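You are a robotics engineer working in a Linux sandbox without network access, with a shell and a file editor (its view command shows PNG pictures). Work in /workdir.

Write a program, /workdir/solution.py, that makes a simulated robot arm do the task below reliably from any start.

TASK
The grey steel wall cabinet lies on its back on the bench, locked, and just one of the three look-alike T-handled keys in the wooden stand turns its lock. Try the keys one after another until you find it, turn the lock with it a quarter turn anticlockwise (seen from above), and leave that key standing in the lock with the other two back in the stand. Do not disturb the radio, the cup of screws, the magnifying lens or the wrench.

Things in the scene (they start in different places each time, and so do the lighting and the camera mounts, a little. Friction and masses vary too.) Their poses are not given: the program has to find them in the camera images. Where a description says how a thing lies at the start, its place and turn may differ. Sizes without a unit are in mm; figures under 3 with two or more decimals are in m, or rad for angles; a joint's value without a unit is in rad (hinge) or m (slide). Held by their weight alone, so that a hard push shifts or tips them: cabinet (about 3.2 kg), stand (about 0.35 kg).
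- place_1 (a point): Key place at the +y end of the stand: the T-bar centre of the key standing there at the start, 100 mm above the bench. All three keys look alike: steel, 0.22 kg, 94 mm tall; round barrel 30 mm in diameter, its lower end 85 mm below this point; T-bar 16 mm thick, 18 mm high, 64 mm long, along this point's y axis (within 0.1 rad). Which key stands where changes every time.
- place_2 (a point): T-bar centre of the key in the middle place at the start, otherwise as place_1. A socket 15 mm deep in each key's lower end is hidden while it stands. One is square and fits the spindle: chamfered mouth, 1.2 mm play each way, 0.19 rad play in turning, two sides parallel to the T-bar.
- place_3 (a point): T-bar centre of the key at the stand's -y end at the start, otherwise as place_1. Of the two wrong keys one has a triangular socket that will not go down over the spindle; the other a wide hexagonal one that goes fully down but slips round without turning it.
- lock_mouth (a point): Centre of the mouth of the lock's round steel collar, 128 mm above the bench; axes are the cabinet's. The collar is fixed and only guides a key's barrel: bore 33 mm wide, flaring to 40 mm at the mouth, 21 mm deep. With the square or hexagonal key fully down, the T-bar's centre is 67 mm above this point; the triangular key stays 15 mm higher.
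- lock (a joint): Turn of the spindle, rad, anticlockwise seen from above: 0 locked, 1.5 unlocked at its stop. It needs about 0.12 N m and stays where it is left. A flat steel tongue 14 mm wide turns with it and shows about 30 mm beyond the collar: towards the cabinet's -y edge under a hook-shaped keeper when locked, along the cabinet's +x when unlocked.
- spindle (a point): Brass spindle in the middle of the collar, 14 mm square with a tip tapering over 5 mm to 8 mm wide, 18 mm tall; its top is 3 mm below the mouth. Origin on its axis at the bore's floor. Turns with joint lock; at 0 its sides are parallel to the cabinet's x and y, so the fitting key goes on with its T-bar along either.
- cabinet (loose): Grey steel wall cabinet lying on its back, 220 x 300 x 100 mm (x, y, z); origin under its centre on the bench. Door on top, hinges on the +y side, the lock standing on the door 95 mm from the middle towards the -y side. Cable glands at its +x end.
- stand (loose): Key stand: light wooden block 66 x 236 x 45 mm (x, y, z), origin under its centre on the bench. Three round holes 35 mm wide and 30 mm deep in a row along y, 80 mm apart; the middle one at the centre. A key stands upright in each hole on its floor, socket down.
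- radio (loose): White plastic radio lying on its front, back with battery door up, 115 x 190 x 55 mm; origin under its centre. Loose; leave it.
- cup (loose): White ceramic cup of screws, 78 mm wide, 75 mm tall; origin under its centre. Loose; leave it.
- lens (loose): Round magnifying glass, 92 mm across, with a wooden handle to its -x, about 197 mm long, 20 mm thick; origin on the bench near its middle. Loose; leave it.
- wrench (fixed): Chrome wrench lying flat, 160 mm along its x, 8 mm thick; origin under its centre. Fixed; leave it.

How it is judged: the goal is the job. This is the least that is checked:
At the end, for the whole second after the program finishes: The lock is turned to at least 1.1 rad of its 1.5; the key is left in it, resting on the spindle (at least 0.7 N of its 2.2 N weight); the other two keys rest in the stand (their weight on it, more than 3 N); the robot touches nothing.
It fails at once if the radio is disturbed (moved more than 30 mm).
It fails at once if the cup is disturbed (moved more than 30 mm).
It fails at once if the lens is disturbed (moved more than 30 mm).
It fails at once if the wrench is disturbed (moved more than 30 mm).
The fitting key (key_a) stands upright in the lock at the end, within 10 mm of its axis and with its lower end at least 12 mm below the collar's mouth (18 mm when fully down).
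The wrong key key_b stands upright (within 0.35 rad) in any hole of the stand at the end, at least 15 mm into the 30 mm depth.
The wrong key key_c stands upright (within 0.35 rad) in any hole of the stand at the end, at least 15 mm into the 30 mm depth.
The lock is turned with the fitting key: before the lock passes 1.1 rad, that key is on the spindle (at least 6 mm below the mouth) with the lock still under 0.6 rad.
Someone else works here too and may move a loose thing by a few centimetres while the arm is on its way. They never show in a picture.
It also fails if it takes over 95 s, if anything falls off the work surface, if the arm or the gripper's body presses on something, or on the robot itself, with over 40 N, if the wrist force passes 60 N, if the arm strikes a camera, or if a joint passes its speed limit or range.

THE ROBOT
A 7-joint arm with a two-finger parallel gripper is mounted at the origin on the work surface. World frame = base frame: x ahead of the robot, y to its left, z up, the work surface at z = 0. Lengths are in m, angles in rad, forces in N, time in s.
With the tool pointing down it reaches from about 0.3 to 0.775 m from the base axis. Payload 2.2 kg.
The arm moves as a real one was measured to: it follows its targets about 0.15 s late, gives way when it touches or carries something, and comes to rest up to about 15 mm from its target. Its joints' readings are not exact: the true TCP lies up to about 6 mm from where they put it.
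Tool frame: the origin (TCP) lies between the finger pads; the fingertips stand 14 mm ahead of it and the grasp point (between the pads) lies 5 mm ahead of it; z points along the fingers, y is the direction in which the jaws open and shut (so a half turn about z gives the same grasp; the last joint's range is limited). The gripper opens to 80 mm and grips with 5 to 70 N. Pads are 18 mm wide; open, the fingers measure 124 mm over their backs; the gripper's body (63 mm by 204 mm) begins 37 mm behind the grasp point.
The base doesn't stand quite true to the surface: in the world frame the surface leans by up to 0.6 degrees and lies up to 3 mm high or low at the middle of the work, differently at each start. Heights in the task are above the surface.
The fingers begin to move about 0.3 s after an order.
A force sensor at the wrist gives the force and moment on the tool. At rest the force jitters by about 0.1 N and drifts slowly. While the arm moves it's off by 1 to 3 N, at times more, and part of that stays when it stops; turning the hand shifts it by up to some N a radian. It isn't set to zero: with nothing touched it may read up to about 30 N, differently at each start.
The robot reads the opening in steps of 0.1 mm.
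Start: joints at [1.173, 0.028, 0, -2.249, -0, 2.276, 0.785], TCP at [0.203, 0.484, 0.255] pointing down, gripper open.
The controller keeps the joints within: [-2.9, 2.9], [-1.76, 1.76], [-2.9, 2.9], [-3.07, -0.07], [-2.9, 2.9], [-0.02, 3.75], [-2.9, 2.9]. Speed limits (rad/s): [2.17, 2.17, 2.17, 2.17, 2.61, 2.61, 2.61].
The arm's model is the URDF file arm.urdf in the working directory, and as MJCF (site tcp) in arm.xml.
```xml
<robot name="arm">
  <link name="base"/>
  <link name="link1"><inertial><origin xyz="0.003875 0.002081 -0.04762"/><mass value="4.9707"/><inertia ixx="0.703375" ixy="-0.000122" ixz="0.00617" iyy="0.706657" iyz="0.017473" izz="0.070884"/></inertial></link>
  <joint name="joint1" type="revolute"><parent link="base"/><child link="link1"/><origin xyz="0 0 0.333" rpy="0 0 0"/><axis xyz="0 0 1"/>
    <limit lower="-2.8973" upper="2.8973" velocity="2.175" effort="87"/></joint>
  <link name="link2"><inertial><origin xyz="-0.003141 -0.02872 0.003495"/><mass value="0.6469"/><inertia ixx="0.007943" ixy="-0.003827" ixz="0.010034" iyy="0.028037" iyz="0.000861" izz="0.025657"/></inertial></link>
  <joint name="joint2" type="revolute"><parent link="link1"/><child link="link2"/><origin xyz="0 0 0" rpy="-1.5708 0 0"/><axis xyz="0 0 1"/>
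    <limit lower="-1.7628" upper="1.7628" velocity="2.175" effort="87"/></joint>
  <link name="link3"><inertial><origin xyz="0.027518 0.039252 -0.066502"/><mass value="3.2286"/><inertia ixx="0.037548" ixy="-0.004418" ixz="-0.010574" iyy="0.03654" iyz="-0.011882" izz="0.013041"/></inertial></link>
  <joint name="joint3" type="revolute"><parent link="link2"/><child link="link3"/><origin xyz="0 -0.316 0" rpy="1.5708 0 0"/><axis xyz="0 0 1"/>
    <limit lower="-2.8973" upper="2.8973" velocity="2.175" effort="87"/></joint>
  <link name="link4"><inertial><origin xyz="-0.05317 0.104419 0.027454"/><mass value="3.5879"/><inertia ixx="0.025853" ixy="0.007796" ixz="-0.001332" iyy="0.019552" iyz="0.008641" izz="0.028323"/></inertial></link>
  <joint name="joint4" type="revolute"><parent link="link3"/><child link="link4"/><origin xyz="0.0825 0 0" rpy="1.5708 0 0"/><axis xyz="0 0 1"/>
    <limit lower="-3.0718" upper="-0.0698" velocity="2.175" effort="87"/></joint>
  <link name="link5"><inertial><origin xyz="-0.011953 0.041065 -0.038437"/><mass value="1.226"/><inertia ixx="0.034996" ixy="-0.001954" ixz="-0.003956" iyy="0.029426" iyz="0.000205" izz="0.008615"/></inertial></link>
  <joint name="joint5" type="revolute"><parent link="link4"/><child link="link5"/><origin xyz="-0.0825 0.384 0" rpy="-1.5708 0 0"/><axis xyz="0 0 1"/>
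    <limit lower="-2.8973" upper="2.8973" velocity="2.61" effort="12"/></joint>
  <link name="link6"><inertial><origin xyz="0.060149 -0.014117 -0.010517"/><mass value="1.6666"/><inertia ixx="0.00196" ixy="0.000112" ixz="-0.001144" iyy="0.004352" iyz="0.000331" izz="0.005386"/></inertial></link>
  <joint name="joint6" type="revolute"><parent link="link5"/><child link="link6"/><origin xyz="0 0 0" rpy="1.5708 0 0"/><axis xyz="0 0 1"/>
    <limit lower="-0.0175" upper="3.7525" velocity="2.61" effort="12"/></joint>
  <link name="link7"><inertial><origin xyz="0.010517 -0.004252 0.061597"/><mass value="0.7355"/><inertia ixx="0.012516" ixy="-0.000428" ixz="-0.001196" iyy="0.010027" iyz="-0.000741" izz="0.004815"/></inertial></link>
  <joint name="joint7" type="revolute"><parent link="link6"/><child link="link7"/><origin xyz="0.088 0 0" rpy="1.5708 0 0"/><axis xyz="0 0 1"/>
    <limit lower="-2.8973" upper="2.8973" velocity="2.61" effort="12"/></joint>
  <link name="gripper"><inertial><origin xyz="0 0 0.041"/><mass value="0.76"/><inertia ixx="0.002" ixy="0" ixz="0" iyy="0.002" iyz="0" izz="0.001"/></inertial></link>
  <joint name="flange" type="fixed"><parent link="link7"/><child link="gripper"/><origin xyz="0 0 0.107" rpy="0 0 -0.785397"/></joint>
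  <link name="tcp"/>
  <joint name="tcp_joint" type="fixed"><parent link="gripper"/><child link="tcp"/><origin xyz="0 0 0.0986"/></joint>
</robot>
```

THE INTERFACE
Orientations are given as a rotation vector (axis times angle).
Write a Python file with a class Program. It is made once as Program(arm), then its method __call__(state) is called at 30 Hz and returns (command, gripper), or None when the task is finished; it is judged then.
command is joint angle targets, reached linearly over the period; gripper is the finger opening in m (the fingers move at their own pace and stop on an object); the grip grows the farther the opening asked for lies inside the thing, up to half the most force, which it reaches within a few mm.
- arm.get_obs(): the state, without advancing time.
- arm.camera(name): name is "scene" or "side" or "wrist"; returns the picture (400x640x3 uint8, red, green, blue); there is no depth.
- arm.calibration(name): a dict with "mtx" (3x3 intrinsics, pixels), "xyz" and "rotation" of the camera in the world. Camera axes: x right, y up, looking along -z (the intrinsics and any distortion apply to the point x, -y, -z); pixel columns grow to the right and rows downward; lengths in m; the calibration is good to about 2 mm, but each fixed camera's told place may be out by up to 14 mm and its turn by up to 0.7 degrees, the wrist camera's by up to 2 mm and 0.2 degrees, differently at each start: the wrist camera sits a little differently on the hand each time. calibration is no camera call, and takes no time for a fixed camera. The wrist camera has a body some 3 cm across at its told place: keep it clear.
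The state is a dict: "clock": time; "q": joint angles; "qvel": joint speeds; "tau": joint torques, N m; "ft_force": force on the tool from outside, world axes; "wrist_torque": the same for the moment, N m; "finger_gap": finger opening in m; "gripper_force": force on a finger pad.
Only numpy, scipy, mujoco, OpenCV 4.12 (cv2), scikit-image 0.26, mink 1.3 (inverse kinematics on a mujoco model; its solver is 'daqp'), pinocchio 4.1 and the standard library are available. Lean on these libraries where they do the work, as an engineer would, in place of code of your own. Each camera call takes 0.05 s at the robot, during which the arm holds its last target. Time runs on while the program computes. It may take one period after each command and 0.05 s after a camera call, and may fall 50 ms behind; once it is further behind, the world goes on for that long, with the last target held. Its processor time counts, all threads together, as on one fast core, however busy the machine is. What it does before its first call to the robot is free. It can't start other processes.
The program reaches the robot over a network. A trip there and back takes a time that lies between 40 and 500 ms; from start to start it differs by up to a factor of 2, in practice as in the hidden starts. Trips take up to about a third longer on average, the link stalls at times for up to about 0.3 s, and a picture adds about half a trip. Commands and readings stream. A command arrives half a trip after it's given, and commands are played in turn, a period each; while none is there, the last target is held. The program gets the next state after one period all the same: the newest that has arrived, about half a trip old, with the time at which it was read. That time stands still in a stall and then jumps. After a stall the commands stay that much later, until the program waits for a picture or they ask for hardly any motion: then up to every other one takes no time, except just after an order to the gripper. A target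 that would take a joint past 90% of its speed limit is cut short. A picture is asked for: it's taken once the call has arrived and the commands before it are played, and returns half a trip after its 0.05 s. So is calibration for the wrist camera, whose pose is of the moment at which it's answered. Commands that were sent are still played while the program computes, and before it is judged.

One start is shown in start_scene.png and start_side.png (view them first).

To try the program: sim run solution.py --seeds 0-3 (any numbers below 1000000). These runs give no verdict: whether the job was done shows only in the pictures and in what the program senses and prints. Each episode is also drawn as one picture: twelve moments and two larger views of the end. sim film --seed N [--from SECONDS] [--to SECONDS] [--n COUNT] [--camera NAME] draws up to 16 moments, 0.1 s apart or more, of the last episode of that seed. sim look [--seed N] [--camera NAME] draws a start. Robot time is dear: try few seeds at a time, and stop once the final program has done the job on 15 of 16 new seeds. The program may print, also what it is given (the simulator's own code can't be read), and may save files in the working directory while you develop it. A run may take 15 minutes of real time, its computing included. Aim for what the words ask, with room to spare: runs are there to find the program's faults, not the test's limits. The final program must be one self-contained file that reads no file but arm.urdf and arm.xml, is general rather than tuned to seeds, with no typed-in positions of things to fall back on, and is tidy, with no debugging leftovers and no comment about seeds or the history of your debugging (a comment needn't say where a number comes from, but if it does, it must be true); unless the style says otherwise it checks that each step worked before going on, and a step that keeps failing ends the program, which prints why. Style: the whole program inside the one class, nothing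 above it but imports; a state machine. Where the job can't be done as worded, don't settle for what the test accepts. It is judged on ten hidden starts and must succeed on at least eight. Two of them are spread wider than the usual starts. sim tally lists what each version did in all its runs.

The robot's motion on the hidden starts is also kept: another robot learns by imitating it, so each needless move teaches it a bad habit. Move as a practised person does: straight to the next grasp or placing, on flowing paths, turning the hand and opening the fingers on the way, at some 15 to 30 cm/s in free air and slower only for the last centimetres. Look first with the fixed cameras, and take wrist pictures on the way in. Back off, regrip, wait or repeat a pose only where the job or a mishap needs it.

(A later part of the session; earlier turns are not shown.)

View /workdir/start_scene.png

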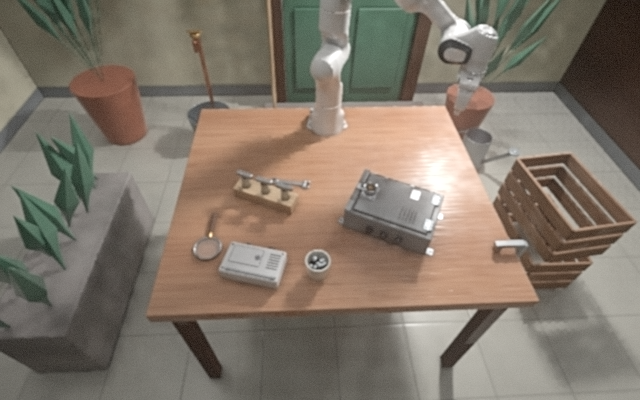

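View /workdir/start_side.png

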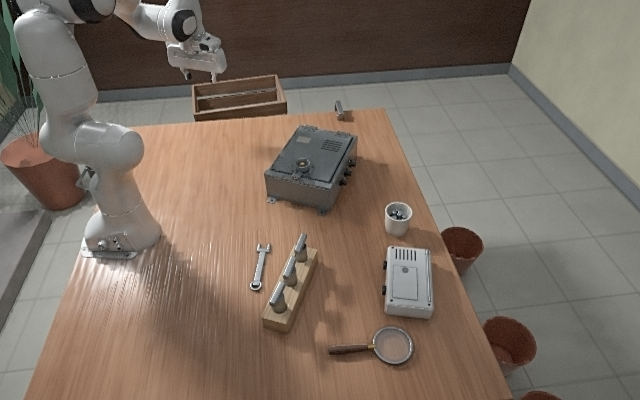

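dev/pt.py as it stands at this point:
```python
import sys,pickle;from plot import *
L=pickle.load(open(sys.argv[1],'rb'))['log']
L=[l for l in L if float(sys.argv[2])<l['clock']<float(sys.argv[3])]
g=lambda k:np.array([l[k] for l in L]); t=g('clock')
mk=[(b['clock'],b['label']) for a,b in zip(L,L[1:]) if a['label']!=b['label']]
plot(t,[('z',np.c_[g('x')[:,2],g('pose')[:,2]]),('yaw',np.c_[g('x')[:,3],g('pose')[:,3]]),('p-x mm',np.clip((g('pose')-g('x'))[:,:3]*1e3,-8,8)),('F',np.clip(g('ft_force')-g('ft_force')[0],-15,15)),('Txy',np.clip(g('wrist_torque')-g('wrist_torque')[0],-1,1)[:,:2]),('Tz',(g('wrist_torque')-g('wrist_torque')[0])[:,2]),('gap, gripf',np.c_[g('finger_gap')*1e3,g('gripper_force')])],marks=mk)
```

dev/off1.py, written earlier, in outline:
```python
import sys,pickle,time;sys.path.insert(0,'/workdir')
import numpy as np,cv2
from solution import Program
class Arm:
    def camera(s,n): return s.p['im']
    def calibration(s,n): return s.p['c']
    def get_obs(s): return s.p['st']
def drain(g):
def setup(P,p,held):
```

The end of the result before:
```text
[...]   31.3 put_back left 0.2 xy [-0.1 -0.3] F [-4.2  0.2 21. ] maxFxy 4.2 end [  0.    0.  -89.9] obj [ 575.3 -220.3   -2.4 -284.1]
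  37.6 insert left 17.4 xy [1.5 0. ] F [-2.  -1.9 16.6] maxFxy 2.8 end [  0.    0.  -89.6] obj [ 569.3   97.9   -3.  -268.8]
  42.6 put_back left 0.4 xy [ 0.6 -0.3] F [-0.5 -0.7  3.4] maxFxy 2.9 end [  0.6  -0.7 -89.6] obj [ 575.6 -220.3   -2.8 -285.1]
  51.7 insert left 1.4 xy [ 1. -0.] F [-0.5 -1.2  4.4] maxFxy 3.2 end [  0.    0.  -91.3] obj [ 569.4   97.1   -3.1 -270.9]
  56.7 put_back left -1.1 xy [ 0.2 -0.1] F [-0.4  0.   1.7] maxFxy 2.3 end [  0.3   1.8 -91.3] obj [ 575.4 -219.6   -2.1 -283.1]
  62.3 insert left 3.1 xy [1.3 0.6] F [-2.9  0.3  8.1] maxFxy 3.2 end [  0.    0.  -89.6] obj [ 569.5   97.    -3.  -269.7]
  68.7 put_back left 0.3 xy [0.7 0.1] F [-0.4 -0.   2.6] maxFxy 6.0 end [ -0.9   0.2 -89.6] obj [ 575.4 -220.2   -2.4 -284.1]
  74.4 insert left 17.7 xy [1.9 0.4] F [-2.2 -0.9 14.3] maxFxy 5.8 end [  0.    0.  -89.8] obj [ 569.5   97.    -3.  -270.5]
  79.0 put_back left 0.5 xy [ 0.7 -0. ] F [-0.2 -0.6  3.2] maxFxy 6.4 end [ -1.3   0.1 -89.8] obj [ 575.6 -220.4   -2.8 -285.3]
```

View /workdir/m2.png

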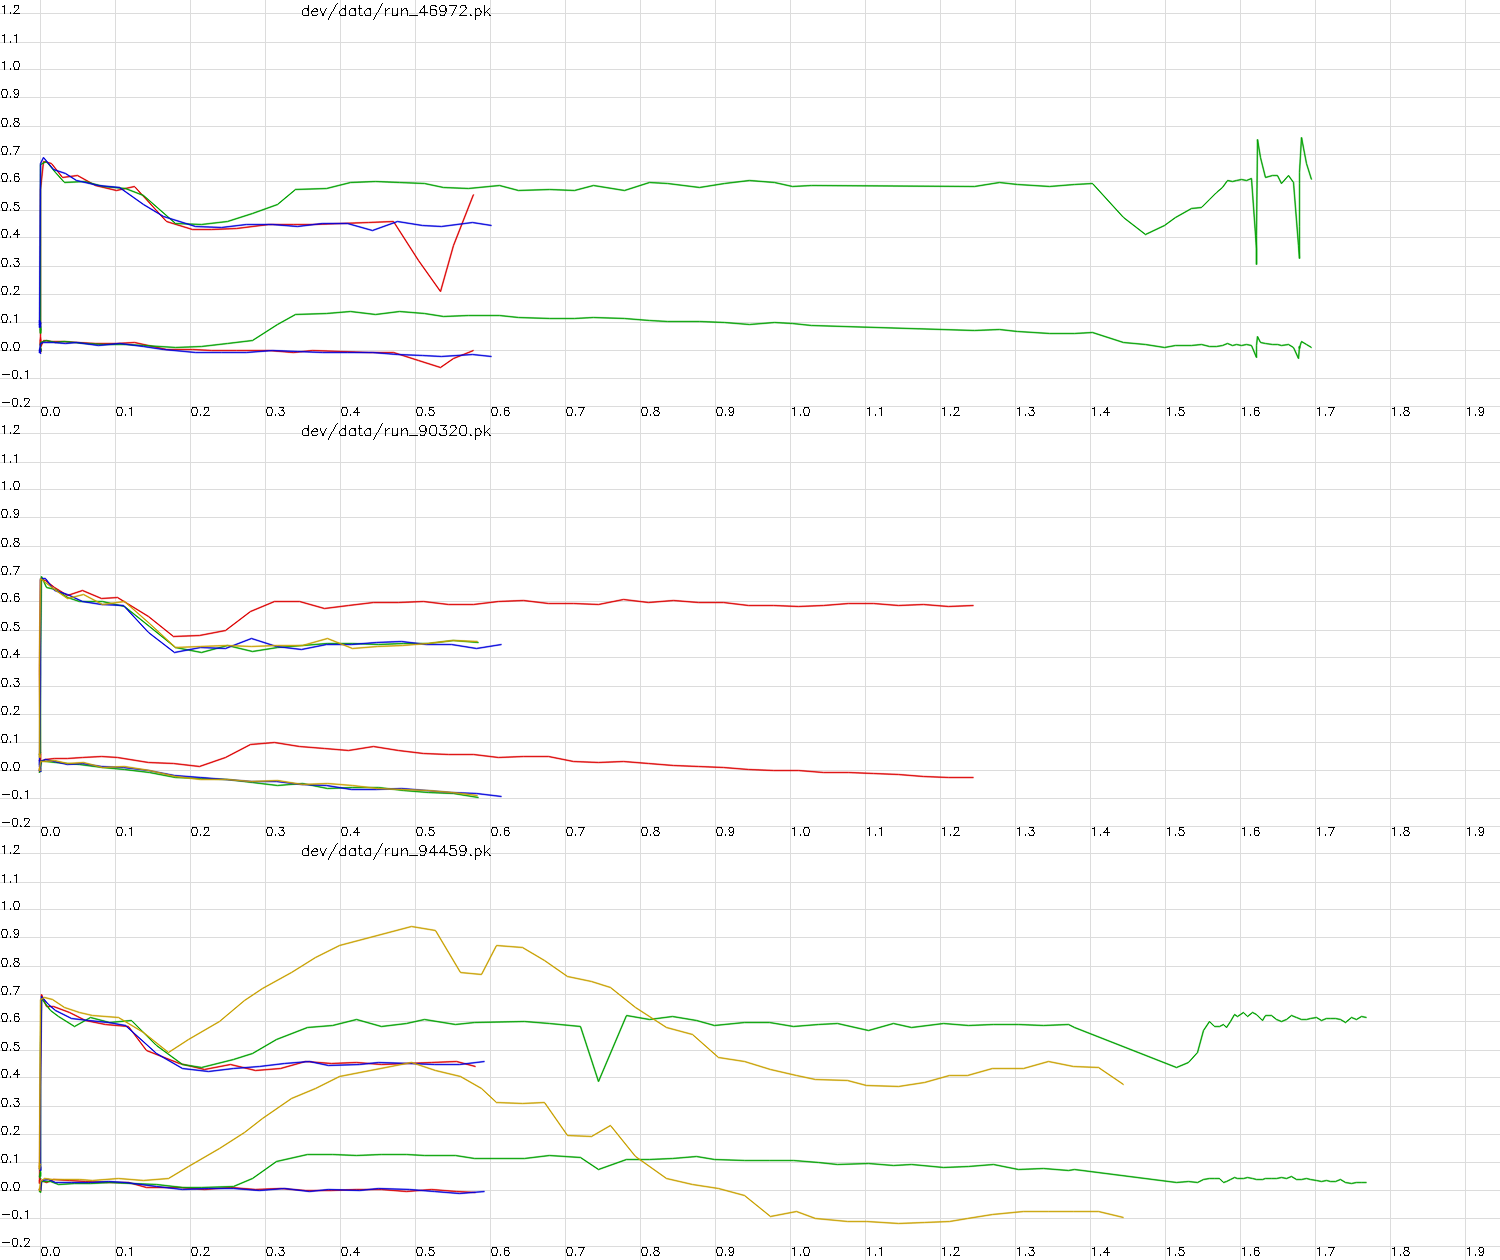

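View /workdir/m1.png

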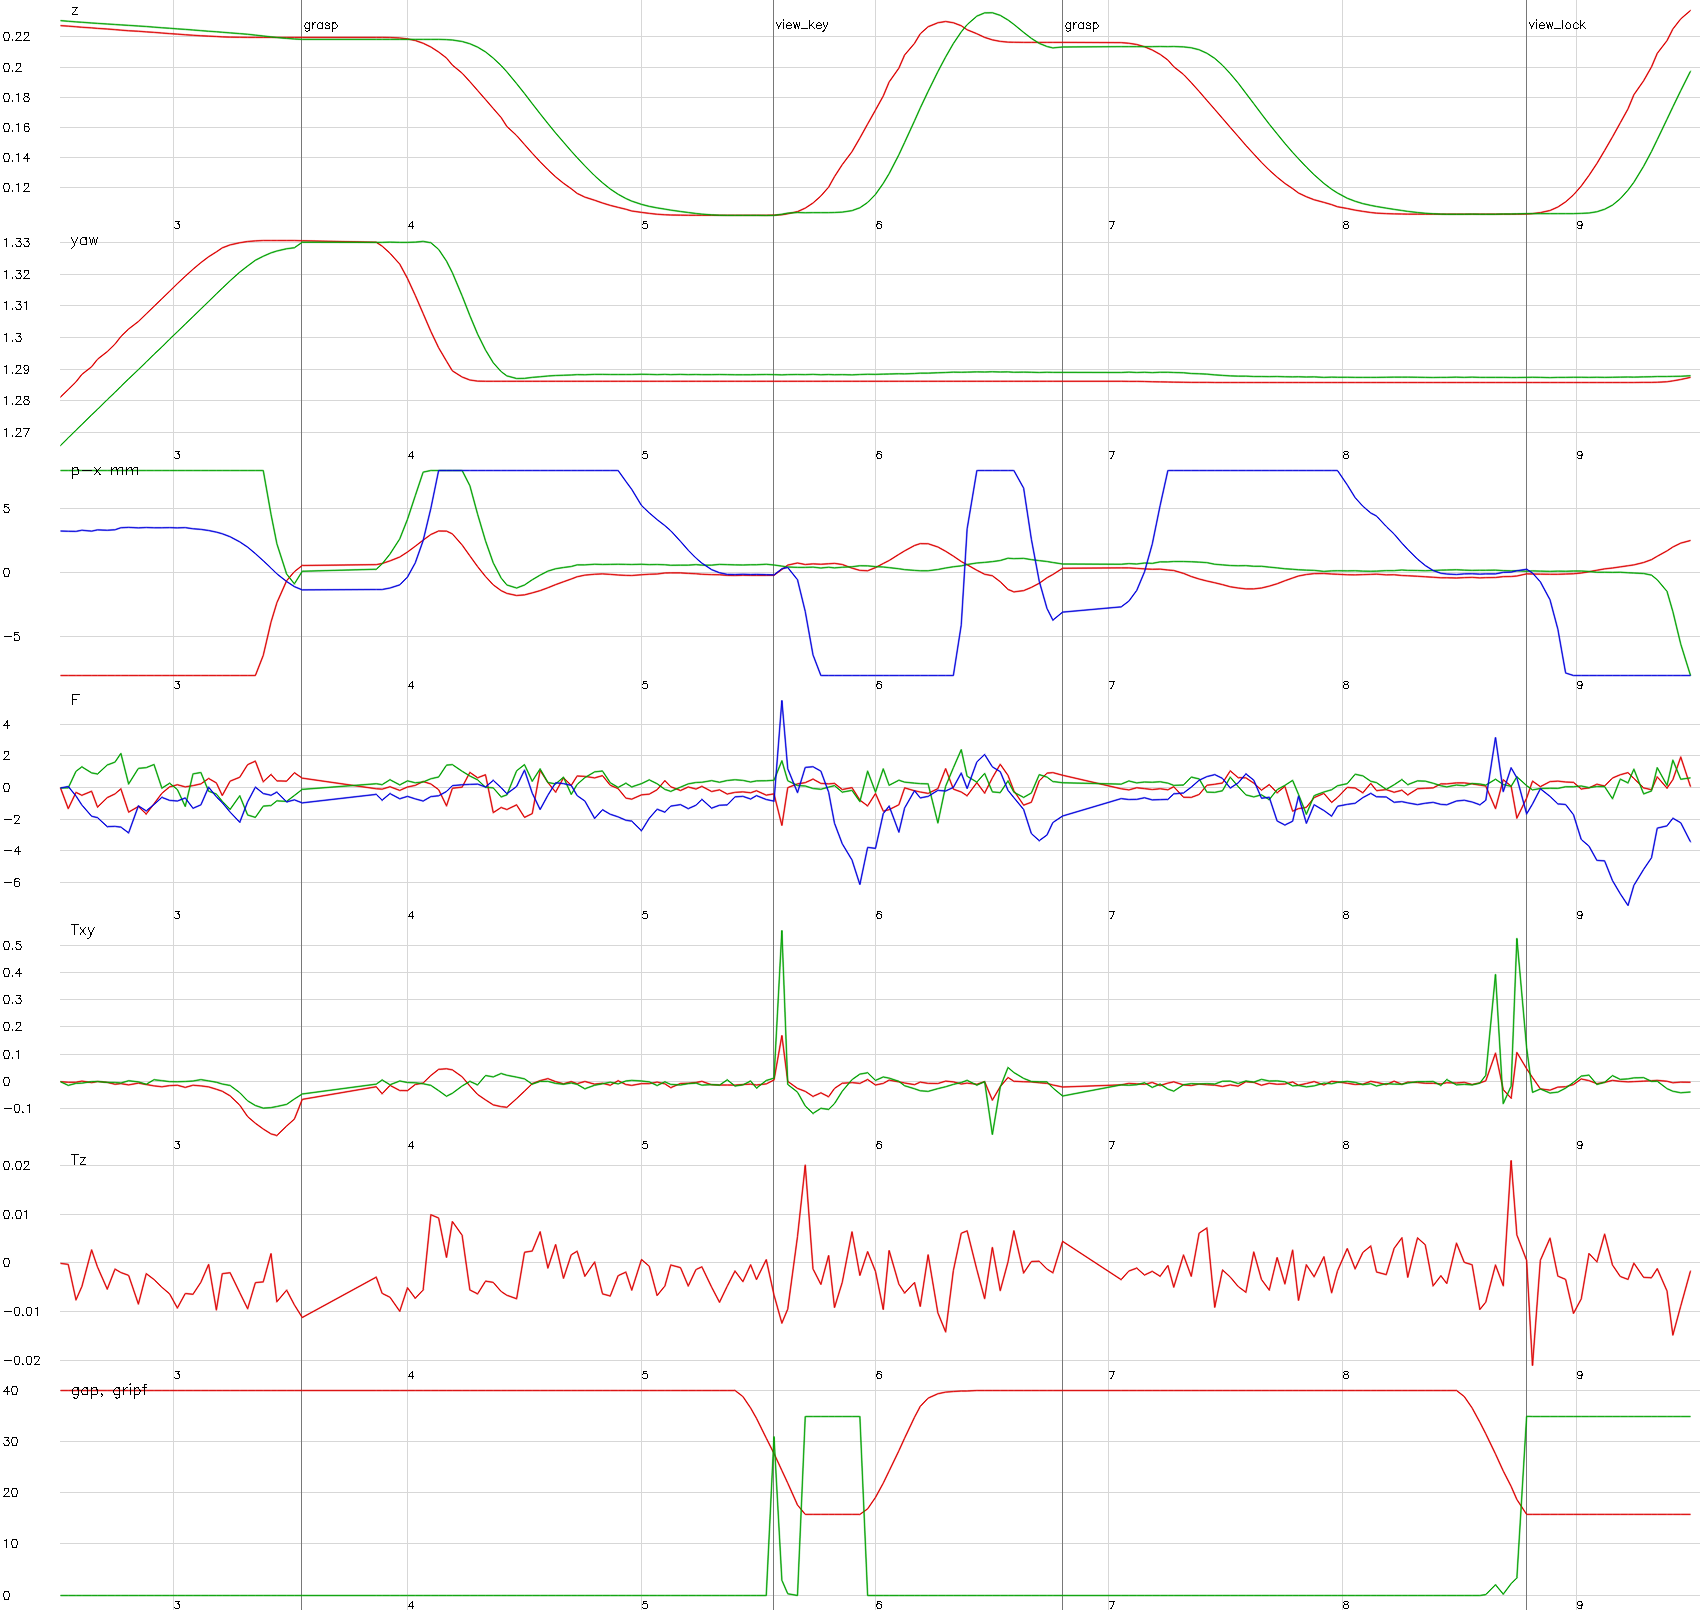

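```bash
cd /workdir; python dev/pt.py dev/data/run_94459.pk 25.5 34; cp m1.png m2.png; cat > dev/showrun.py <<'E'
import sys,pickle,cv2,numpy as np
from off1 import *
T=[];n=int(sys.argv[1])
for f in sys.argv[2:]:
    D=pickle.load(open(f,'rb'));P=Program(Arm());F=[];fit0=P.fit;P.fit=lambda *a:(F.append(fit0(*a)),F[-1])[1]
    P.mount=D['mount'];print(f,P.mount[1])
    for p in [p for p in D['pics'] if p['cam']=='wrist'][:n]:
        v=setup(P,p,p['key_end'] is not None);P.stand,P.lock=p['stand0'],p['lock0'];P.to_try[0]=p['i']
        if p['key_end'] is not None: P.key_end=p['key_end'].copy()
        if p['label']=='view_lock': ok=P.locate_lock(v);po=P.lock;ol=P.lock_outline(.005);p0=p['lock0']
        else: ok=P.locate_stand(v);po=P.stand;ol=P.block_outline(.005);p0=p['stand0']
        im=overlay(P,v,p['im'],ol,po);sc=''
        if p['label']=='view_hole':
            m0=P.match;S=[];P.match=lambda *a:(S.append(m0(*a)),S[-1])[1];P.locate_key_end(v);del P.match;sc='%.2f'%S[0].max(),P.key_end*1e3
            for u in P.project(v,P.pose[:3]+(P.circle(.015,0,24)[:,:3]+P.key_end)*[1,-1,-1]@P.axes.T): cv2.circle(im,tuple(np.rint(u*8).astype(int).tolist()),5,(0,0,255),-1,cv2.LINE_AA,3)
        print('  %.1f'%p['st']['clock'],p['label'],ok,((po-p0)*1e3).round(1),' '.join('%.2f(%.1f)'%(q,1e3*np.linalg.norm(x[:3]-po[:3])) for x,q in F[-4:]),'v %.3f'%np.abs(p['st']['qvel']).max(),*sc)
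        T.append(im[:320,130:510])
while len(T)%5:T.append(T[0]*0)
cv2.imwrite('m1.png',np.vstack([np.hstack(T[i:i+5]) for i in range(0,len(T),5)]))
E
python dev/showrun.py 8 dev/data/run_*
```

View /workdir/m2.png

View /workdir/m1.png

```text
dev/data/run_46972.pk [ 0.0702 -0.004  -0.078 ]
  3.1 view_key True [ 15.1  -5.3   1.9 -19.7] 0.60(0.1) 0.61(0.1) 0.60(0.1) 0.61(0.0) v 0.003
  7.3 view_lock True [12.  -9.7  1.3 23.1] 0.70(0.0) 0.70(0.0) 0.22(4.1) 0.70(0.1) v 0.002
  11.8 view_hole True [ 0.1 -0.2  0.8  0.3] 0.76(0.0) 0.76(0.2) 0.76(0.2) 0.76(0.3) v 0.002 0.62 [  0.3992  -0.0253 -90.2832]
  18.1 view_lock True [ 0.1 -0.   0.2  1.1] 0.66(0.0) 0.67(0.0) 0.66(0.0) 0.67(0.0) v 0.002
  21.7 view_hole True [ 0.2 -0.2 -0.5  0.4] 0.73(0.0) 0.26(6.0) 0.20(10.4) 0.73(0.0) v 0.002 0.47 [ -0.8239  -0.348  -90.0253]
  29.0 view_lock True [-0.   0.1  0.  -0.4] 0.66(0.0) 0.50(3.0) 0.65(0.1) 0.23(4.0) v 0.001
  36.3 view_hole True [ 0.1 -0.3 -0.3  0.2] 0.86(0.1) 0.86(0.0) 0.86(0.1) 0.32(20.7) v 0.002 0.51 [  0.3992  -0.0256 -89.8594]
  42.5 view_lock True [ 0.1 -0.2  0.1 -0.4] 0.69(0.0) 0.40(2.6) 0.23(4.4) 0.70(0.0) v 0.001
dev/data/run_90320.pk [ 0.0702 -0.002  -0.0781]
  3.3 view_key True [-8.   4.2  0.1 13.6] 0.73(0.0) 0.74(0.0) 0.39(4.2) 0.73(0.0) v 0.003
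  7.5 view_lock True [ -8.9  14.6  -4.5 -36. ] 0.69(0.0) 0.45(5.5) 0.68(0.1) 0.23(6.1) v 0.001
  13.2 view_hole True [-0.1 -0.1 -0.4 -1.6] 0.86(0.2) 0.86(0.1) 0.86(0.1) 0.87(0.0) v 0.002 0.62 [ -0.8692   0.2111 -90.3853]
  19.6 view_lock True [ 0.2 -0.3  0.  -0.1] 0.69(0.0) 0.16(3.3) 0.66(0.1) 0.28(2.9) v 0.003
  24.6 view_hole True [ 0.3 -0.2 -0.2  1.5] 0.74(0.0) 0.17(5.7) 0.75(0.0) 0.16(7.8) v 0.001 0.63 [  0.6022   0.9578 -89.6676]
  31.4 view_lock True [-0.   0.1 -0.   1.1] 0.67(0.0) 0.67(0.0) 0.16(3.4) 0.66(0.0) v 0.001
  35.5 view_hole True [ 0.1  0.1 -0.2  0. ] 0.88(0.0) 0.88(0.0) 0.51(2.5) 0.86(0.1) v 0.002 0.61 [ -0.3013  -0.4788 -90.4422]
  42.2 view_lock True [-0.   0.2 -0.   0.9] 0.69(0.0) 0.67(0.1) 0.17(3.5) 0.66(0.0) v 0.002
dev/data/run_94459.pk [ 0.0702 -0.0034 -0.0781]
  3.7 view_key True [ -7.3 -14.3  -3.3 -44.4] 0.55(0.1) 0.55(0.1) 0.55(0.0) 0.55(0.1) v 0.002
  6.9 view_key True [ 0.2 -0.3  0.8 -0.4] 0.59(0.0) 0.58(0.1) 0.59(0.1) 0.25(3.5) v 0.008
  11.1 view_lock True [ -8.2 -12.4  -3.1 -27.9] 0.54(0.1) 0.55(0.0) 0.54(0.1) 0.55(0.1) v 0.001
  15.6 view_hole True [-0.1 -0.2  0.4  1.5] 0.69(0.0) 0.69(0.1) 0.68(0.1) 0.69(0.0) v 0.001 0.68 [ -0.273   -0.4954 -90.3393]
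  22.0 view_lock True [ 0.1 -0.2  0.1 -1.2] 0.57(0.0) 0.55(0.3) 0.56(0.0) 0.57(0.0) v 0.003
  29.4 view_hole True [-0.  -0.5 -0.4 -0.8] 0.75(0.0) 0.22(6.1) 0.75(0.0) 0.23(10.6) v 0.001 0.58 [  0.       0.     -89.9018]
  36.4 view_lock True [-0.1  0.4  0.1  0.4] 0.57(0.0) 0.57(0.0) 0.57(0.1) 0.56(0.0) v 0.002
  40.7 view_hole True [ 0.3 -0.  -0.4 -1.4] 0.89(0.0) 0.88(0.1) 0.89(0.0) 0.88(0.1) v 0.001 0.55 [  0.6063  -0.6576 -89.5762]
```

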